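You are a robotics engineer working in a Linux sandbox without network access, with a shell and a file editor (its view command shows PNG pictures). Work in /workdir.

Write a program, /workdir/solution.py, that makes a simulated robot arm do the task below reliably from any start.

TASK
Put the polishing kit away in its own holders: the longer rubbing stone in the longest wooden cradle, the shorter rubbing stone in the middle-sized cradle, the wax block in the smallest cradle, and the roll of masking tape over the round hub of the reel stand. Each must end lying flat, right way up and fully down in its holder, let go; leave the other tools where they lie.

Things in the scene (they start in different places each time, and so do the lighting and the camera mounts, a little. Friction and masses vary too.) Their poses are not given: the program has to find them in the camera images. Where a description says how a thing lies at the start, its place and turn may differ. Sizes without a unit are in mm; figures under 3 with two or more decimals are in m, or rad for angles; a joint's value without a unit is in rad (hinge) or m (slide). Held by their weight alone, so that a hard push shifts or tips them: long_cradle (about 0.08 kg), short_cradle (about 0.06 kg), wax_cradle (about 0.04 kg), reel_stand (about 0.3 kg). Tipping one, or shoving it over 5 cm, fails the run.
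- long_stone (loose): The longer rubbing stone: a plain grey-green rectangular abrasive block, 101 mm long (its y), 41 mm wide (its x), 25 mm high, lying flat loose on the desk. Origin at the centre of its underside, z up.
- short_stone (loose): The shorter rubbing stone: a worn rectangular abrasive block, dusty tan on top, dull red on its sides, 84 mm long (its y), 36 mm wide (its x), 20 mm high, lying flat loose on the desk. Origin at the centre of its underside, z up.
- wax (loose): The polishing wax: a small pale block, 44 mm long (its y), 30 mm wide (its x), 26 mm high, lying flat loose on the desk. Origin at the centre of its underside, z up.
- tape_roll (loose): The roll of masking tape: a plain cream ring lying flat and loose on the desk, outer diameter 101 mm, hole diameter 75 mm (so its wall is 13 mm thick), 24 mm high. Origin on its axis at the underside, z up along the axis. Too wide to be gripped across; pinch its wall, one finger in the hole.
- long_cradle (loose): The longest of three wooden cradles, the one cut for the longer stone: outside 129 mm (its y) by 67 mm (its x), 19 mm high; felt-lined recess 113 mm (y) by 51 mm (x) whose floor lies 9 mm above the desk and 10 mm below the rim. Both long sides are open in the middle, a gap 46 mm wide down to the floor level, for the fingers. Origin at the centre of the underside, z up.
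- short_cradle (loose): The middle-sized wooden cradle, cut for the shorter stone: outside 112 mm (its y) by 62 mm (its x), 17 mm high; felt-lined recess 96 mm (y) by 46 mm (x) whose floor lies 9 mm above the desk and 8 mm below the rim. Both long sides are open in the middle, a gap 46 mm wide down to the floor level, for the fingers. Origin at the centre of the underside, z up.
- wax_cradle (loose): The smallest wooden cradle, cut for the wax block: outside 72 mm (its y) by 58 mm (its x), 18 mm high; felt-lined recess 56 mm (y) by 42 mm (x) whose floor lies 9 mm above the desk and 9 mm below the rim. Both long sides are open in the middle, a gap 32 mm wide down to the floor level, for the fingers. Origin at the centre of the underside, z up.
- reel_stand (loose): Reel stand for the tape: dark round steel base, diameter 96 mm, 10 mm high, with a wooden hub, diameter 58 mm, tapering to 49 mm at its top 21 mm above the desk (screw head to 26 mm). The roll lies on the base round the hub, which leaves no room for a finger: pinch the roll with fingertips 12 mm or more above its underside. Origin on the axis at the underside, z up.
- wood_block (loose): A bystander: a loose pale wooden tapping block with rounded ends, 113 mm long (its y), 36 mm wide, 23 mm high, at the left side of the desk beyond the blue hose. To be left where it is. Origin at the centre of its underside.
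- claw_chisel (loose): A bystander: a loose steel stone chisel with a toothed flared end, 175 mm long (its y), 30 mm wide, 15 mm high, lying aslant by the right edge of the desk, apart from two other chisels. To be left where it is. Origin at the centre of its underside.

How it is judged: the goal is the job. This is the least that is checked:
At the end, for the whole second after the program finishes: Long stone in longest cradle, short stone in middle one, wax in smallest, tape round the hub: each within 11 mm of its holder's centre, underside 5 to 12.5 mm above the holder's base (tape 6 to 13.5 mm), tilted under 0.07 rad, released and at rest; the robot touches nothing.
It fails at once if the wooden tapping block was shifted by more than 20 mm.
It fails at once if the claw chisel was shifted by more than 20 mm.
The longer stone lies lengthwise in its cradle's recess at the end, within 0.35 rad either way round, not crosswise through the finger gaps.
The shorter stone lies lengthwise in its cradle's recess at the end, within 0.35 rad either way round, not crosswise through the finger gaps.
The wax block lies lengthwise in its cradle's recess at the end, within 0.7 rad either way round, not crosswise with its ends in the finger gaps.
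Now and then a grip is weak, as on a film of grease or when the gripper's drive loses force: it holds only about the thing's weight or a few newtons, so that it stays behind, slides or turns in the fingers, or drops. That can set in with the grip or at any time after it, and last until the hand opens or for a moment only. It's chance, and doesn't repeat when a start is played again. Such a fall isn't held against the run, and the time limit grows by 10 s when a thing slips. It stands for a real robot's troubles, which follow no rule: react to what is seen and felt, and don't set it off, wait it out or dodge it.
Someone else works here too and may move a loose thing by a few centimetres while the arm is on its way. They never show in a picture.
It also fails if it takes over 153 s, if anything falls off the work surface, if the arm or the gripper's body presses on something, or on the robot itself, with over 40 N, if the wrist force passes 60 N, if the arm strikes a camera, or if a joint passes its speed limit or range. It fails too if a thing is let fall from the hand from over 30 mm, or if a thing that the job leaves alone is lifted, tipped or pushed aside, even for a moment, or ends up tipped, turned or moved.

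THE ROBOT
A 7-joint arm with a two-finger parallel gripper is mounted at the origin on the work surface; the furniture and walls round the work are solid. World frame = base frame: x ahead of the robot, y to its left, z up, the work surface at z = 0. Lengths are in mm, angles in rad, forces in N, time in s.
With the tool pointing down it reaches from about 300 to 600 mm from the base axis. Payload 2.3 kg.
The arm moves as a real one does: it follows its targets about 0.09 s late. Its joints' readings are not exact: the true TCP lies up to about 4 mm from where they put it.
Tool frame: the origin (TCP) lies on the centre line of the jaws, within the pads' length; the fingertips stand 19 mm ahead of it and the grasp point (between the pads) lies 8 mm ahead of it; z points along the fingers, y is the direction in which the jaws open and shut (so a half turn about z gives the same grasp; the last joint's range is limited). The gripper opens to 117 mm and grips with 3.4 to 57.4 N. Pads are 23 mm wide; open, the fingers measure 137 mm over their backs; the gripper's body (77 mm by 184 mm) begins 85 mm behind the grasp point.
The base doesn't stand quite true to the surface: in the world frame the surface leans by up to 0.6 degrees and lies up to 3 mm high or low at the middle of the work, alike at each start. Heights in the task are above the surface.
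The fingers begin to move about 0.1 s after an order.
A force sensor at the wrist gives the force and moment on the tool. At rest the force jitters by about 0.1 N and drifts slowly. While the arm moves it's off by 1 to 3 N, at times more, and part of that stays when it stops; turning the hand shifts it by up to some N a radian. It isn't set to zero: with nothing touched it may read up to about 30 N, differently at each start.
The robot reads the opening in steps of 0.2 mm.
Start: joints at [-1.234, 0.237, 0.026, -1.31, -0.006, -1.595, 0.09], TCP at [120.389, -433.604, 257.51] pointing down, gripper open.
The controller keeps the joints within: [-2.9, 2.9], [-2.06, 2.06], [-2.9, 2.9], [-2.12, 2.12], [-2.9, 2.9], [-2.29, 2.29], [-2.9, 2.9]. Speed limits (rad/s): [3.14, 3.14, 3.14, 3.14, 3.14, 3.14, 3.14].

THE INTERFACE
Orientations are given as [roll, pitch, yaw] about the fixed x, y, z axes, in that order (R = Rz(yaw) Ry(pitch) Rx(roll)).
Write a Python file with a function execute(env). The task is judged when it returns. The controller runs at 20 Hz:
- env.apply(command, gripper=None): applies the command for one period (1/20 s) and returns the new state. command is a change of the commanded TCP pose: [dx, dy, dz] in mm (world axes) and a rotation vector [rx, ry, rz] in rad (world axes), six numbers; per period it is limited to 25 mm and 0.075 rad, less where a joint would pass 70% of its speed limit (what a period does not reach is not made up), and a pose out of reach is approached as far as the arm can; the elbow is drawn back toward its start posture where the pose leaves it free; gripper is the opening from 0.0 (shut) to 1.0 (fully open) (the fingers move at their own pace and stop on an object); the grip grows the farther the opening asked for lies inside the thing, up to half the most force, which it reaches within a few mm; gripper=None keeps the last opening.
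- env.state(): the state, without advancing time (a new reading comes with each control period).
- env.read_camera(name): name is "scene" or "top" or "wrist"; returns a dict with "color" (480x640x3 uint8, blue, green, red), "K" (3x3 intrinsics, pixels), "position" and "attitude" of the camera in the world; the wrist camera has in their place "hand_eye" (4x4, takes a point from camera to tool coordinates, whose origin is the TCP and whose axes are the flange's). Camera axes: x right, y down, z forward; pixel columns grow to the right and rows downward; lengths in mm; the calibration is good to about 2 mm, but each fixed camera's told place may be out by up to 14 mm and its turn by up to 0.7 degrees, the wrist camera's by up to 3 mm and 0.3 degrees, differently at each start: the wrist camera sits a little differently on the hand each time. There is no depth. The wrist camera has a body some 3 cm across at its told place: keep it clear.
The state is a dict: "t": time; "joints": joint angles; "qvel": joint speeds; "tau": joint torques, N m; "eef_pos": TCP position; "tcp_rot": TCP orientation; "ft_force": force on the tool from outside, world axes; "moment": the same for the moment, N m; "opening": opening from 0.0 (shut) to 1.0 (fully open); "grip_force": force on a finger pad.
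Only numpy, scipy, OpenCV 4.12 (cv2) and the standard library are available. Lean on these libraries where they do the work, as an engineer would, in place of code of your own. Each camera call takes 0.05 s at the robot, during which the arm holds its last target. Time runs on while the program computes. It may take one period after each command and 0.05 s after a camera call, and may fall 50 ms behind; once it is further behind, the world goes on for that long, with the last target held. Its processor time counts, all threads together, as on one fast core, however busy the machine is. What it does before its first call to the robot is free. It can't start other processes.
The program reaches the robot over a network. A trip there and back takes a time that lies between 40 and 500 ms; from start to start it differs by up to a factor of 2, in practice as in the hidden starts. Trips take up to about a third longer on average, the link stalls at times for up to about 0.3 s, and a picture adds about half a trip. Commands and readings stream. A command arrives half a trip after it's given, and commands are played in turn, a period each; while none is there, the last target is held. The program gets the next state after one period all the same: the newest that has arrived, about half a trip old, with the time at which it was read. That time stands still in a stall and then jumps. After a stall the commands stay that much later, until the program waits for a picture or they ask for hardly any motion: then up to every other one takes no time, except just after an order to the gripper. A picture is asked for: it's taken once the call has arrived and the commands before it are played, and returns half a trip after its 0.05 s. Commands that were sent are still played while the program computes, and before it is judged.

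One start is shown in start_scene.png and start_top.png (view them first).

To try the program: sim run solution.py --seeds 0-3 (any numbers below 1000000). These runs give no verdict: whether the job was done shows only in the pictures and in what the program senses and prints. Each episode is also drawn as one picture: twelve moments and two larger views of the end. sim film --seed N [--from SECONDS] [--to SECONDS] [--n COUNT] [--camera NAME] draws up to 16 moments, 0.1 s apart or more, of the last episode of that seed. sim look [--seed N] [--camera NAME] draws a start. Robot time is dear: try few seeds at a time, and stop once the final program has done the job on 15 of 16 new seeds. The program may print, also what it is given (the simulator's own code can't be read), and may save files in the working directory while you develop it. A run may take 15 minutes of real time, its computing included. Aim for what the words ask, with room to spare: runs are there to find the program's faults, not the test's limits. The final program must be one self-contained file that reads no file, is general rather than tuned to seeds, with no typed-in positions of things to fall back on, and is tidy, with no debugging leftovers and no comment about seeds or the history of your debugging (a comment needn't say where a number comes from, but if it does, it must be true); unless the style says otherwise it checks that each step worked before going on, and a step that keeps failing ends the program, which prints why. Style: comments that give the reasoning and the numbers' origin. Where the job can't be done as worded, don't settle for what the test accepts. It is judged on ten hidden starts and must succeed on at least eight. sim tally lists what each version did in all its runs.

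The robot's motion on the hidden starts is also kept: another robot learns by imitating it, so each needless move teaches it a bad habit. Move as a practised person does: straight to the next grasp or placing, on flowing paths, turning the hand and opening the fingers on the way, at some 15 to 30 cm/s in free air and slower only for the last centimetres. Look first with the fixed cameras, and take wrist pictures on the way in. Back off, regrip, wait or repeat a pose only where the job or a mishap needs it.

View /workdir/start_scene.png

View /workdir/start_top.png

```bash
cd /workdir; ls -la; sim --help; sim run --help; nproc; python3 -V
```

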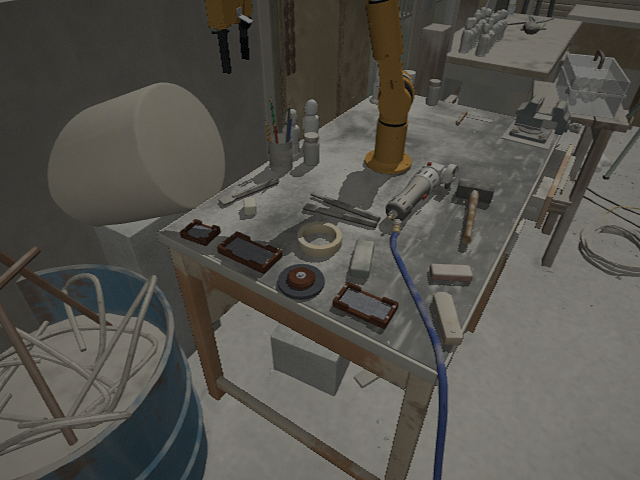

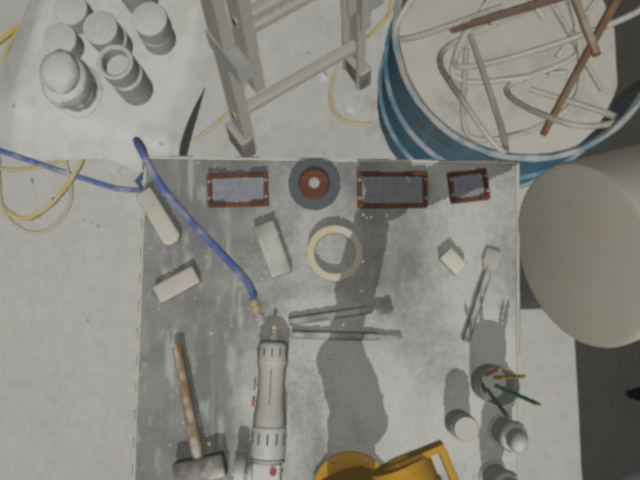

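```text
total 900
drwxr-xr-x  3 agent agent   4096 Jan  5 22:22 .
drwxr-xr-x 23 root  root    4096 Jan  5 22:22 ..
drwxr-xr-x  2 agent agent   4096 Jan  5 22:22 pics
-rw-r--r--  1 agent agent 470656 Jan  1  1970 start_scene.png
-rw-r--r--  1 agent agent 438131 Jan  1  1970 start_top.png
usage: sim [-h] {run,look,film,tally} ...

positional arguments:
  {run,look,film,tally}

options:
  -h, --help            show this help message and exit
usage: sim run [-h] [--seeds SEEDS] [--film] program

positional arguments:
  program

options:
  -h, --help     show this help message and exit
  --seeds SEEDS
  --film
4
Python 3.13.15
```

```bash
cd /workdir; sim look --help; sim film --help; for s in 1 2 3 4 5 6; do sim look --seed $s --camera top; done; sim look --seed 1 --camera wrist; ls pics; sim tally; python3 -c "import matplotlib; print(matplotlib.__version__)"; pip list 2>/dev/null
```

```text
usage: sim look [-h] [--seed SEED] [--camera CAMERA]

options:
  -h, --help       show this help message and exit
  --seed SEED
  --camera CAMERA
usage: sim film [-h] [--seed SEED] [--from START] [--to STOP] [--n N]
                [--camera CAMERA]

options:
  -h, --help       show this help message and exit
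  --seed SEED
  --from START
  --to STOP
  --n N
  --camera CAMERA
picture: /workdir/pics/look_1.png
picture: /workdir/pics/look_2.png
picture: /workdir/pics/look_3.png
picture: /workdir/pics/look_4.png
picture: /workdir/pics/look_5.png
picture: /workdir/pics/look_6.png
picture: /workdir/pics/look_7.png
look_1.png
look_2.png
look_3.png
look_4.png
look_5.png
look_6.png
look_7.png
no runs yet
Traceback (most recent call last):
  File "<string>", line 1, in <module>
    import matplotlib; print(matplotlib.__version__)
    ^^^^^^^^^^^^^^^^^
ModuleNotFoundError: No module named 'matplotlib'
```

```bash
cd /workdir; python3 -c "
import cv2,numpy as np
ims=[cv2.imread(f'pics/look_{i}.png') for i in range(1,7)]
print(ims[0].shape)
ims=[cv2.resize(i[120:400,110:550],None,fx=1.8,fy=1.8,interpolation=cv2.INTER_CUBIC) for i in ims]
cv2.imwrite('m.png',np.vstack([np.hstack(ims[i:i+2]) for i in (0,2,4)]))"
```

View /workdir/m.png

View /workdir/pics/look_7.png

```text
(480, 640, 3)
```

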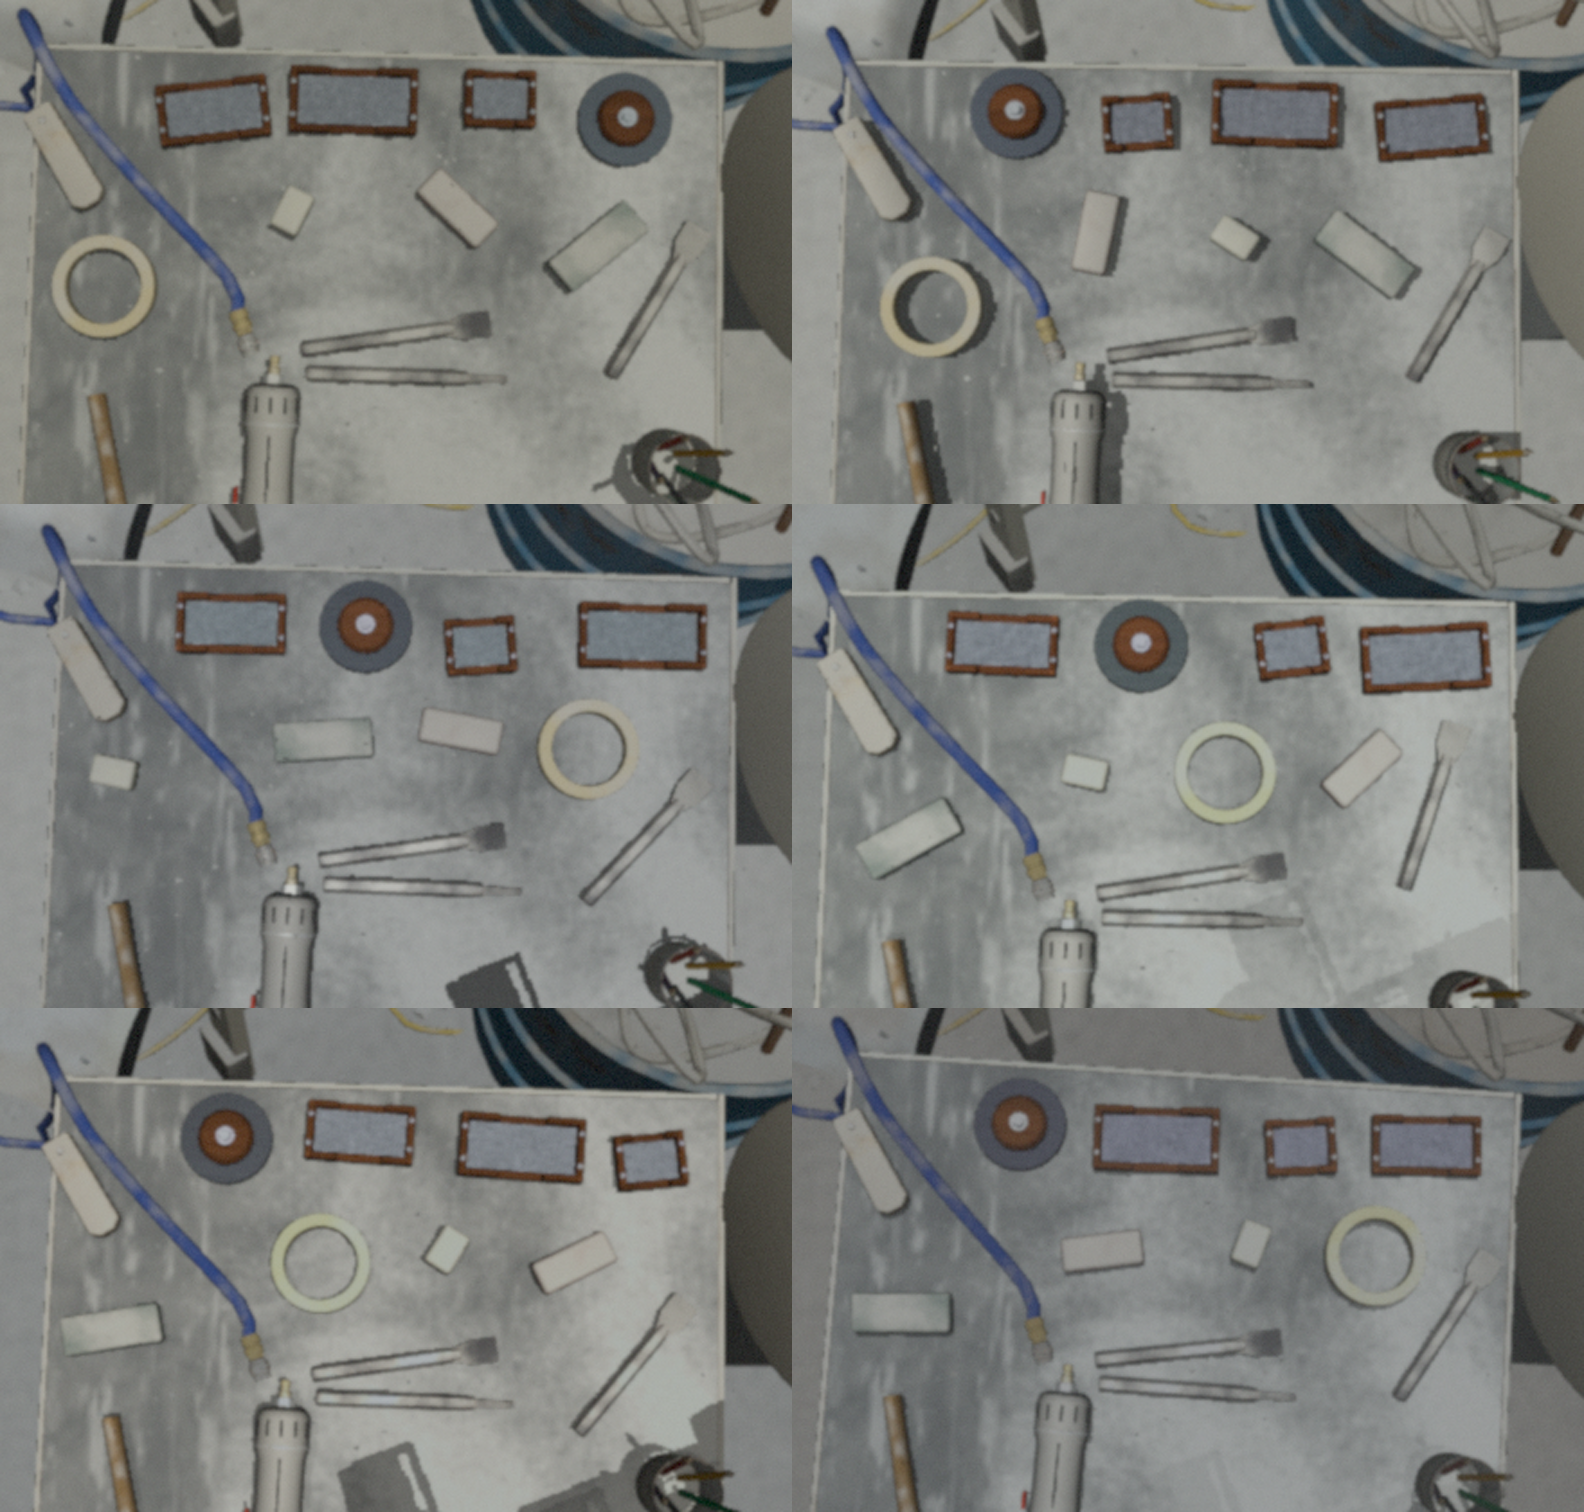

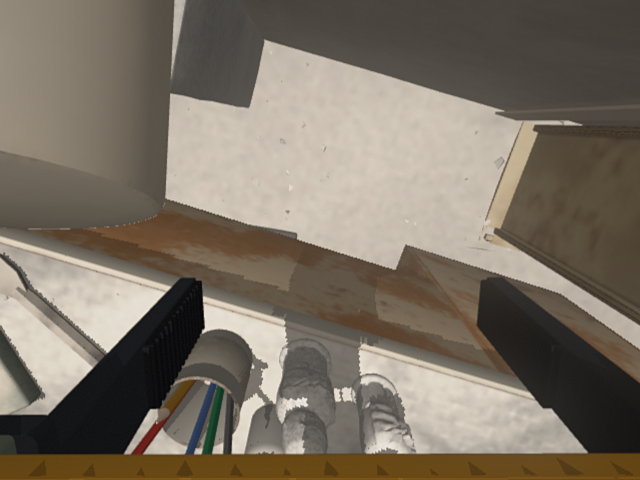

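```bash
cd /workdir; mkdir -p data; cat > probe.py <<'E'
import numpy as np, pickle, time
def execute(env):
    np.set_printoptions(precision=4,suppress=True)
    s=env.state(); print(s)
    d={}
    for n in ('top','scene','wrist'):
        c=env.read_camera(n); d[n]=c
        print(n,{k:v for k,v in c.items() if k!='color'}, env.state()['t'])
    for i in range(5): print(env.apply([0]*6)['t'])
    print([a for a in dir(env) if not a.startswith('_')])
    pickle.dump(d,open('data/p0.pkl','wb'))
E
time sim run probe.py --seeds 0; ls data pics
```

```text
seed 0: ran (2.64 s)
  peaks (forces smoothed over 0.04 s; joint_speed as a share of its limit): {'wrist_N': 0.95, 'joint_speed': 0.01}
  printed:
    {'t': 0.0, 'joints': array([-1.234 ,  0.2435,  0.029 , -1.3167, -0.0059, -1.5904,  0.0921]), 'qvel': array([-0.0009, -0.0121, -0.0046,  0.0195, -0.0031,  0.0238,  0.0002]), 'tau': array([ -0.1571, -12.7067,  -0.4797,   7.9071,  -0.8944,  -0.0337,
             0.0132]), 'eef_pos': array([ 121.786 , -432.8824,  252.1616]), 'tcp_rot': array([-3.1414,  0.009 , -1.298 ]), 'ft_force': array([ 2.9042,  5.3167, -8.8885]), 'moment': array([ 0.1785, -0.0146,  0.0476]), 'grip_force': 0.0, 'opening': 1.000085309674117}
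    top {'K': array([[743.0388,   0.    , 315.7829],
           [  0.    , 743.0388, 256.26  ],
           [  0.    ,   0.    ,   1.    ]]), 'position': array([ 307.1883,   69.0073, 1347.4136]), 'attitude': array([-3.0439, -0.0076, -1.5738])} 0.2333
    scene {'K': array([[429.5635,   0.    , 323.0248],
           [  0.    , 429.5635, 236.589 ],
           [  0.    ,   0.    ,   1.    ]]), 'position': array([1092.3005,  380.9927,  616.1371]), 'attitude': array([-2.2063,  0.0189,  2.0242])} 0.575
    wrist {'K': array([[447.8185,   0.    , 316.706 ],
           [  0.    , 447.8185, 236.9468],
           [  0.    ,   0.    ,   1.    ]]), 'hand_eye': array([[   0.0013,   -0.9697,   -0.2441,   70.8088],
           [   1.    ,    0.0014,   -0.    ,  -12.6538],
           [   0.0003,   -0.2441,    0.9697, -161.3931],
           [   0.    ,    0.    ,    0.    ,    1.    ]])} 0.8833
    0.9167
    0.9667
    1.05
    1.1
    1.1583
    ['IKError', 'apply', 'read_camera', 'state']
seed 0 drawn, picture: /workdir/pics/film_1_0.png
1 run
data:
p0.pkl

pics:
film_1_0.png
look_1.png
look_2.png
look_3.png
look_4.png
look_5.png
look_6.png
look_7.png

real	0m8.218s
user	0m0.023s
sys	0m0.007s
```

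```bash
cd /workdir; python3 -c "
import cv2,numpy as np,pickle
d=pickle.load(open('data/p0.pkl','rb'))
a=cv2.resize(d['top']['color'][100:480,100:640],None,fx=2.5,fy=2.5,interpolation=cv2.INTER_CUBIC)
b=cv2.resize(d['scene']['color'][40:400,20:560],None,fx=2.5,fy=2.5,interpolation=cv2.INTER_CUBIC)
cv2.imwrite('a.png',a);cv2.imwrite('b.png',np.clip(b*1.6,0,255).astype('uint8'))"
```

View /workdir/a.png

View /workdir/b.png

View /workdir/pics/film_1_0.png

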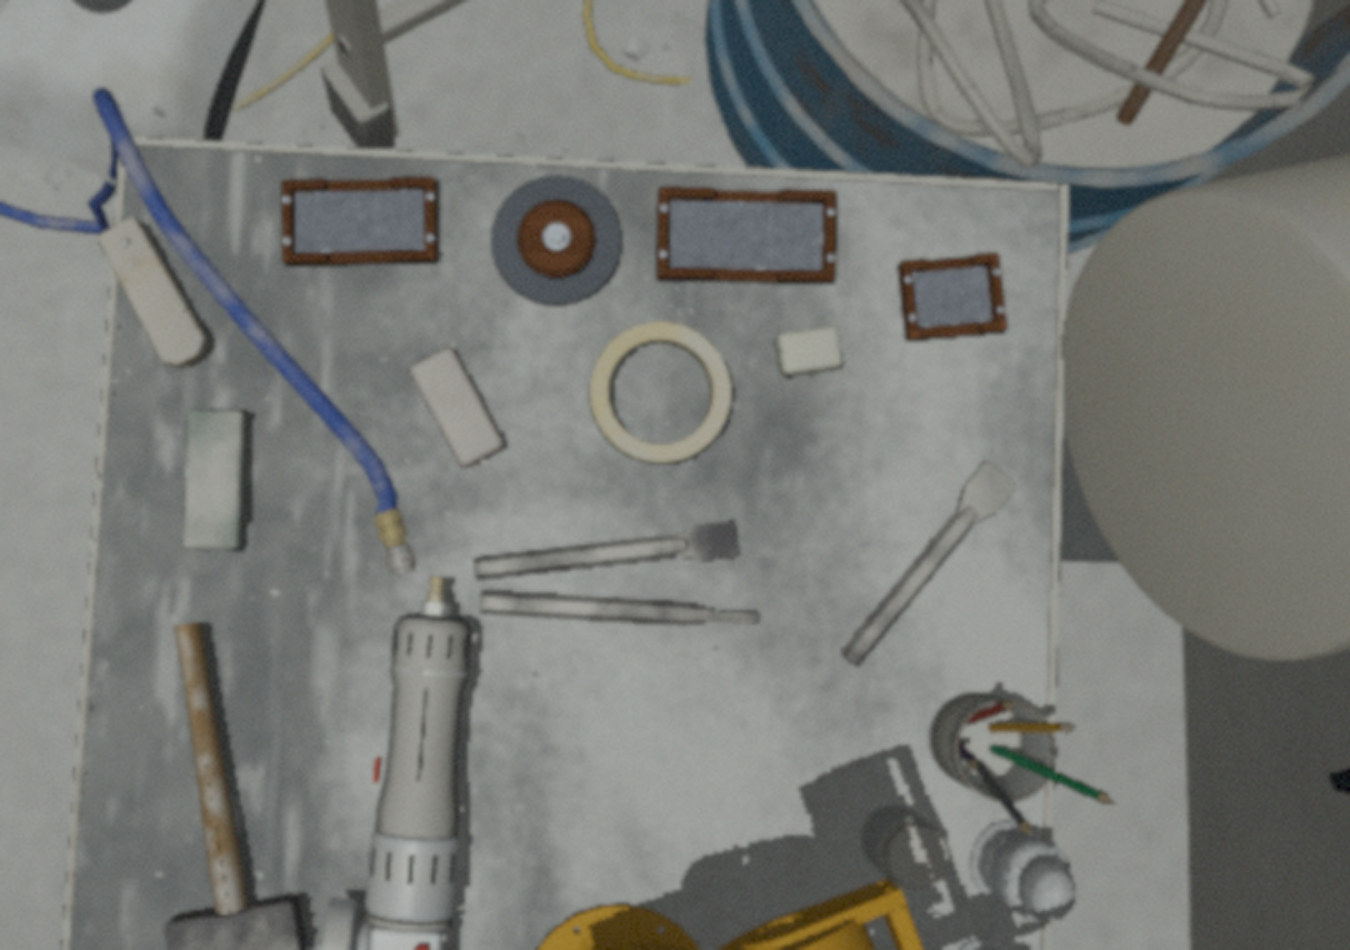

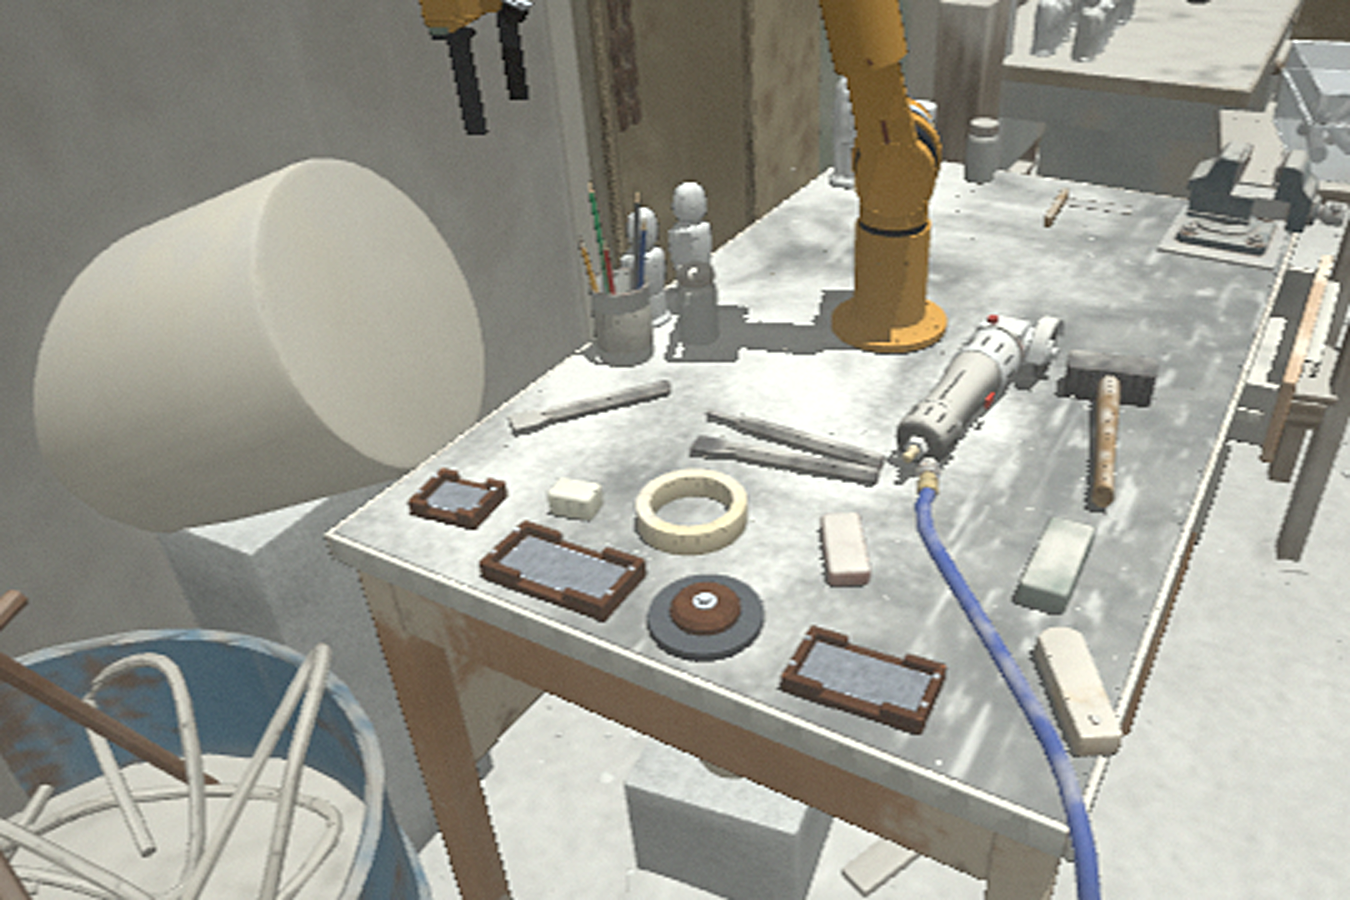

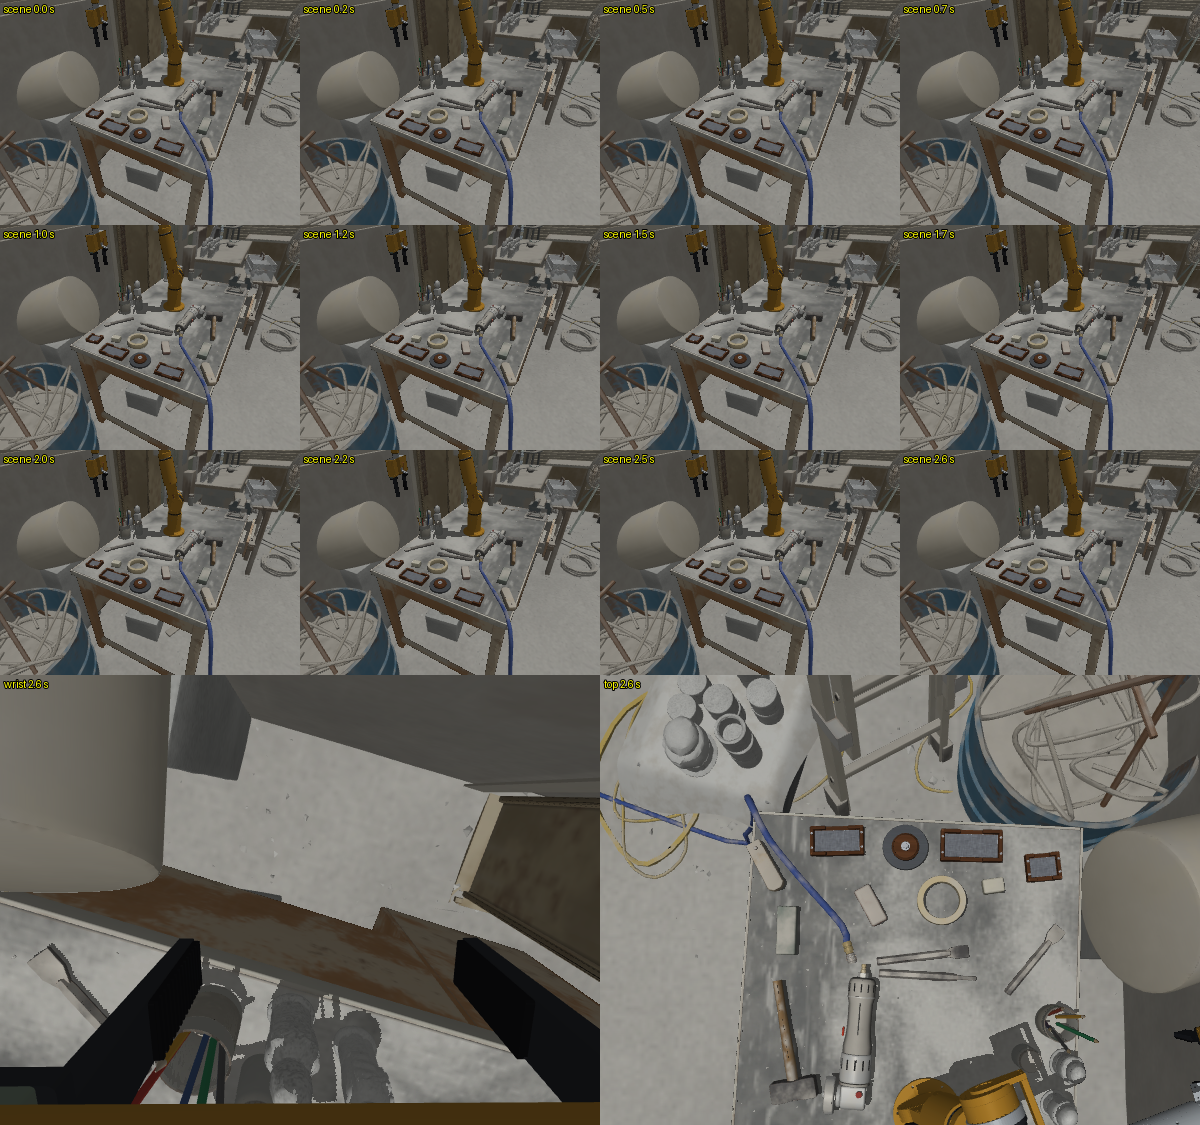

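```bash
cd /workdir; cat > tri.py <<'E'
import cv2,numpy as np,pickle
from scipy.spatial.transform import Rotation as Ro
from scipy.optimize import least_squares
np.set_printoptions(precision=1,suppress=True)
d=pickle.load(open('data/p0.pkl','rb'))
def ray(n,u,v):
    c=d[n]; off={'top':(100,100),'scene':(20,40)}[n]
    r=Ro.from_euler('xyz',c['attitude']).as_matrix()@np.linalg.inv(c['K'])@[u/2.5+off[0]-.3,v/2.5+off[1]-.3,1]
    return c['position'],r/np.linalg.norm(r)
def tri(a,b):
    p,r=ray('top',*a);q,s=ray('scene',*b)
    t=np.linalg.lstsq(np.c_[r,-s],q-p,rcond=None)[0]
    return (p+r*t[0]+q+s*t[1])/2,np.linalg.norm(p+r*t[0]-q-s*t[1])
for n,a,b in [('green',(1112,801),(590,183)),('yel',(1072,727),(581,241)),('blue',(1027,828),(638,192)),('fig',(1050,885),(689,190)),('cornerR',(1066,186),(326,537)),('screw',(556,236),(704,599)),('hoseend',(390,528),(928,480)),('hammer',(192,626),(1101,495)),('block',(127,240),(1094,720))]:
    print(n,*tri(a,b))
# hose
sc=[(924,520),(945,570),(985,635),(1020,690),(1050,745),(1070,800),(1085,850),(1090,895)]
tp=np.array([(388,500),(370,455),(310,385),(240,310),(180,240),(140,180),(120,135),(102,95)],float)
T=np.vstack([np.linspace(tp[i],tp[i+1],20) for i in range(len(tp)-1)])
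for b in sc:
    print(min((tri(a,b) for a in T),key=lambda x:x[1]))
# drum face
A=[(1065,350),(1100,250),(1200,192),(1100,540),(1190,630),(1280,660),(1300,225)]
B=[(320,160),(255,260),(290,390),(400,466),(483,370),(440,240),(380,180)]
def res(x):
    c=x[:3];n=np.array([x[3],1,x[4]]);n/=np.linalg.norm(n);o=[]
    for cam,L in(('top',A),('scene',B)):
        for u in L:
            p,r=ray(cam,*u);t=(c-p)@n/(r@n);o.append(np.linalg.norm(p+r*t-c)-x[5])
    return o
r=least_squares(res,[400,-350,100,0,.5,150]);print(r.x,r.x[3:5]*10,r.fun)
E
python3 tri.py
```

```text
green [ 166.9 -283.2  203.8] 7.097852976480097
yel [ 207.4 -274.4  155.4] 6.852938763875885
blue [ 150.2 -233.7  195.3] 6.200994060148626
fig [ 104.5 -225.7  186.6] 56.45616153136842
cornerR [ 585.3 -323.4   10.1] 9.90906810235484
screw [544.7  50.2  41.9] 6.928730744645928
hoseend [337.9 165.8  57.2] 5.6802925461990865
hammer [270.7 305.7  38.2] 6.65993068568485
block [542.9 355.4  43.5] 7.692331369529023
(array([399.4, 185.7,  62.2]), np.float64(0.14849233879141022))
(array([434.3, 216.5,  45.6]), np.float64(0.6367745777229048))
(array([488.1, 266.3,  40.2]), np.float64(0.34784244466615544))
(array([533.3, 305.3,  41.3]), np.float64(0.006272996159434182))
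(array([577.4, 336.9,  44.8]), np.float64(0.381448301855665))
(array([626.8, 359.9,  57.2]), np.float64(0.13614491915269505))
(array([648.6, 374. ,  42.2]), np.float64(4.654589948371926))
(array([656.5, 382.5,  11.3]), np.float64(7.195604934514455))
[ 399.9 -383.5  134.8   -0.2    0.4  152.1] [-2.3  4.1] [-3.8 -0.2  4.2  1.  -3.2  2.   5.9  1.  -7.6 -0.8  0.2  4.3 -1.4 -1.7]
```

```bash
cd /workdir; python3 -c "
import cv2,numpy as np
ims=[cv2.imread(f'pics/look_{i}.png') for i in (1,3,4,5,6)]+[cv2.imread('start_top.png')]
o=[]
for i in ims:
    f=np.log(cv2.GaussianBlur(i[120:400,110:550].astype('f4'),(0,0),1)+4)
    f-=f.mean(2,keepdims=True); f-=np.median(f[60:250,50:380].reshape(-1,3),0)
    o.append(cv2.resize(np.clip(128+f*1800,0,255).astype('u1'),None,fx=1.8,fy=1.8))
cv2.imwrite('m.png',np.vstack([np.hstack(o[i:i+2]) for i in (0,2,4)]))"
cat > probe.py <<'E'
import numpy as np, pickle, time, os
from scipy.spatial.transform import Rotation as Ro
def execute(env):
    np.set_printoptions(precision=3,suppress=True,linewidth=200)
    d=[];log=[]
    def pic(n):
        c=env.read_camera(n); c['name']=n; c['state']=env.state(); d.append(c)
    for n in ('top','scene','wrist'):
        pic(n); print({k:v for k,v in d[-1].items() if k not in('color','state')})
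    s=env.state(); print(s['eef_pos'],s['tcp_rot'])
    cur=[np.array(s['eef_pos']),Ro.from_euler('xyz',s['tcp_rot'])]
    def go(p,yaw,g=None,v=250,wait=4):
        p=np.array(p,float);R=Ro.from_euler('xyz',[np.pi,0,yaw])
        dv=np.r_[p-cur[0],(R*cur[1].inv()).as_rotvec()]
        n=int(max(np.linalg.norm(dv[:3])/v,np.linalg.norm(dv[3:])/0.9,.4)*20)
        u=np.linspace(0,1,n+1);u=u*u*(3-2*u)
        for k,uu in zip(np.diff(u),u[1:]): log.append((cur[0]+dv[:3]*uu,env.apply(dv*k,g)))
        for k in range(wait): log.append((p,env.apply(np.zeros(6))))
        cur[:]=p,R
        pic('wrist'); s=env.state(); print(s['t'],p,yaw,s['eef_pos']-p,s['tcp_rot'],s['joints'],s['opening'],s['ft_force'])
    go([330,-170,260],-.9)
    go([440,-100,130],-.3,.7)
    go([440,-100,80],-1.57,.6)
    go([550,-200,90],-1.57,.35)
    go([550,-30,90],-1.57,.25)
    go([550,150,90],-1.57,.1)
    go([440,80,90],0,.6)
    go([390,300,90],1.2,.6)
    k=len([f for f in os.listdir('data') if f.startswith('s')])
    pickle.dump((d,log),open('data/s%d.pkl'%int(d[0]['position'][0]*100),'wb'))
E
sim run probe.py --seeds 5-6; ls data
```

View /workdir/m.png

```text
seed 5: ran (17.29 s)
  peaks (forces smoothed over 0.04 s; joint_speed as a share of its limit): {'wrist_N': 3.49, 'joint_speed': 0.47}
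  printed:
    {'K': array([[743.039,   0.   , 315.783],
           [  0.   , 743.039, 256.26 ],
           [  0.   ,   0.   ,   1.   ]]), 'position': array([ 277.722,   57.213, 1361.892]), 'attitude': array([-3.034, -0.008, -1.596]), 'name': 'top'}
    {'K': array([[429.563,   0.   , 323.025],
           [  0.   , 429.563, 236.589],
           [  0.   ,   0.   ,   1.   ]]), 'position': array([1103.037,  413.695,  613.942]), 'attitude': array([-2.207,  0.023,  2.063]), 'name': 'scene'}
    {'K': array([[447.818,   0.   , 316.706],
           [  0.   , 447.818, 236.947],
           [  0.   ,   0.   ,   1.   ]]), 'hand_eye': array([[   0.001,   -0.97 ,   -0.244,   70.808],
           [   1.   ,    0.001,   -0.   ,  -12.645],
           [   0.   ,   -0.244,    0.97 , -161.397],
           [   0.   ,    0.   ,    0.   ,    1.   ]]), 'name': 'wrist'}
    [ 121.89  -432.821  251.988] [-3.142  0.009 -1.298]
    3.4917 [ 330. -170.  260.] -0.9 [-1.968 -1.021  5.22 ] [ 3.141 -0.009 -0.903] [-0.647 -0.028  0.273 -1.583  0.002 -1.577  0.529] 1.000085309674117 [ 0.12  -7.151 -2.441]
    4.95 [ 440. -100.  130.] -0.3 [-3.722 -4.166  5.001] [ 3.139 -0.007 -0.309] [-0.407  0.234  0.315 -1.661 -0.08  -1.252  0.234] 0.7002218051527043 [-0.84  -7.689 -2.007]
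    7.1 [ 440. -100.   80.] -1.57 [-0.839 -0.505  5.884] [-3.14  -0.009 -1.573] [-0.165  0.33   0.039 -1.682 -0.024 -1.128  1.456] 0.5997270090428255 [ 1.972 -6.214 -2.079]
    8.4333 [ 550. -200.   90.] -1.57 [-1.73  -0.066  4.728] [ 3.14  -0.009 -1.571] [-0.332  0.659  0.093 -1.151 -0.068 -1.333  1.329] 0.35011090257635213 [ 2.206 -6.203 -1.731]
    9.875 [550. -30.  90.] -1.57 [-1.598 -3.726  5.458] [ 3.141 -0.011 -1.575] [-0.048  0.564  0.099 -1.304 -0.067 -1.278  1.63 ] 0.2496161064664733 [ 1.868 -6.549 -1.777]
    11.3333 [550. 150.  90.] -1.57 [-1.521 -1.79   5.964] [-3.141 -0.01  -1.575] [ 0.251  0.61   0.142 -1.227 -0.094 -1.313  1.966] 0.10049479610987887 [ 2.337 -6.569 -1.99 ]
    13.7583 [440.  80.  90.] 0 [-1.547 -1.364  5.335] [ 3.141 -0.007 -0.002] [ 0.107  0.28   0.194 -1.718 -0.061 -1.143  0.321] 0.5997270090428255 [-0.211 -9.339 -2.059]
    15.8583 [390. 300.  90.] 1.2 [-1.628 -4.087  5.485] [-3.14  -0.004  1.193] [ 0.462  0.373  0.349 -1.596 -0.132 -1.193 -0.356] 0.5997270090428255 [  1.375 -11.11   -2.019]
seed 6: ran (17.57 s)
  peaks (forces smoothed over 0.04 s; joint_speed as a share of its limit): {'wrist_N': 3.94, 'joint_speed': 0.47}
  printed:
    {'K': array([[743.039,   0.   , 315.783],
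           [  0.   , 743.039, 256.26 ],
           [  0.   ,   0.   ,   1.   ]]), 'position': array([ 281.914,   40.53 , 1368.655]), 'attitude': array([-3.047, -0.008, -1.544]), 'name': 'top'}
    {'K': array([[429.563,   0.   , 323.025],
           [  0.   , 429.563, 236.589],
           [  0.   ,   0.   ,   1.   ]]), 'position': array([1111.725,  415.762,  640.269]), 'attitude': array([-2.227,  0.027,  2.052]), 'name': 'scene'}
    {'K': array([[447.818,   0.   , 316.706],
           [  0.   , 447.818, 236.947],
           [  0.   ,   0.   ,   1.   ]]), 'hand_eye': array([[   0.001,   -0.97 ,   -0.244,   70.808],
           [   1.   ,    0.001,   -0.   ,  -12.651],
           [   0.   ,   -0.244,    0.97 , -161.394],
           [   0.   ,    0.   ,    0.   ,    1.   ]]), 'name': 'wrist'}
    [ 121.879 -432.798  251.942] [-3.142  0.009 -1.298]
    3.5583 [ 330. -170.  260.] -0.9 [-2.092 -1.483  5.389] [ 3.141 -0.01  -0.904] [-0.648 -0.028  0.273 -1.583  0.002 -1.577  0.529] 1.000085309674117 [-4.008  7.03  -0.176]
    4.9833 [ 440. -100.  130.] -0.3 [-3.331 -3.509  5.189] [ 3.139 -0.008 -0.307] [-0.404  0.234  0.314 -1.661 -0.08  -1.252  0.234] 0.7002218051527043 [-6.632  6.655 -0.112]
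    7.1917 [ 440. -100.   80.] -1.57 [-1.012 -0.763  5.85 ] [-3.141 -0.009 -1.574] [-0.165  0.329  0.039 -1.683 -0.024 -1.128  1.456] 0.5997270090428255 [-2.127  6.556  0.411]
    8.5083 [ 550. -200.   90.] -1.57 [-1.104  1.564  4.753] [ 3.14  -0.009 -1.567] [-0.329  0.659  0.094 -1.151 -0.068 -1.333  1.328] 0.35011090257635213 [-2.049  6.831  0.218]
    9.8417 [550. -30.  90.] -1.57 [-1.179 -2.252  5.287] [ 3.141 -0.01  -1.575] [-0.047  0.565  0.101 -1.303 -0.066 -1.278  1.632] 0.2496161064664733 [-1.925  6.692  0.313]
    11.3917 [550. 150.  90.] -1.57 [-3.193  0.056  5.727] [ 3.138 -0.011 -1.568] [ 0.254  0.611  0.143 -1.226 -0.093 -1.317  1.964] 0.10049479610987887 [-2.165  6.369  0.178]
    13.9333 [440.  80.  90.] 0 [-1.324  0.463  5.411] [-3.141 -0.009  0.   ] [ 0.106  0.279  0.198 -1.719 -0.061 -1.141  0.321] 0.5997270090428255 [-7.275  5.674 -0.286]
    16.1 [390. 300.  90.] 1.2 [-0.041 -3.568  5.724] [ 3.14  -0.008  1.193] [ 0.461  0.373  0.349 -1.596 -0.132 -1.189 -0.356] 0.5997270090428255 [-7.705  1.6    0.342]
seed 5 drawn, picture: /workdir/pics/film_3_5.png
seed 6 drawn, picture: /workdir/pics/film_3_6.png
2 run
p0.pkl
s27772.pkl
s28191.pkl
```

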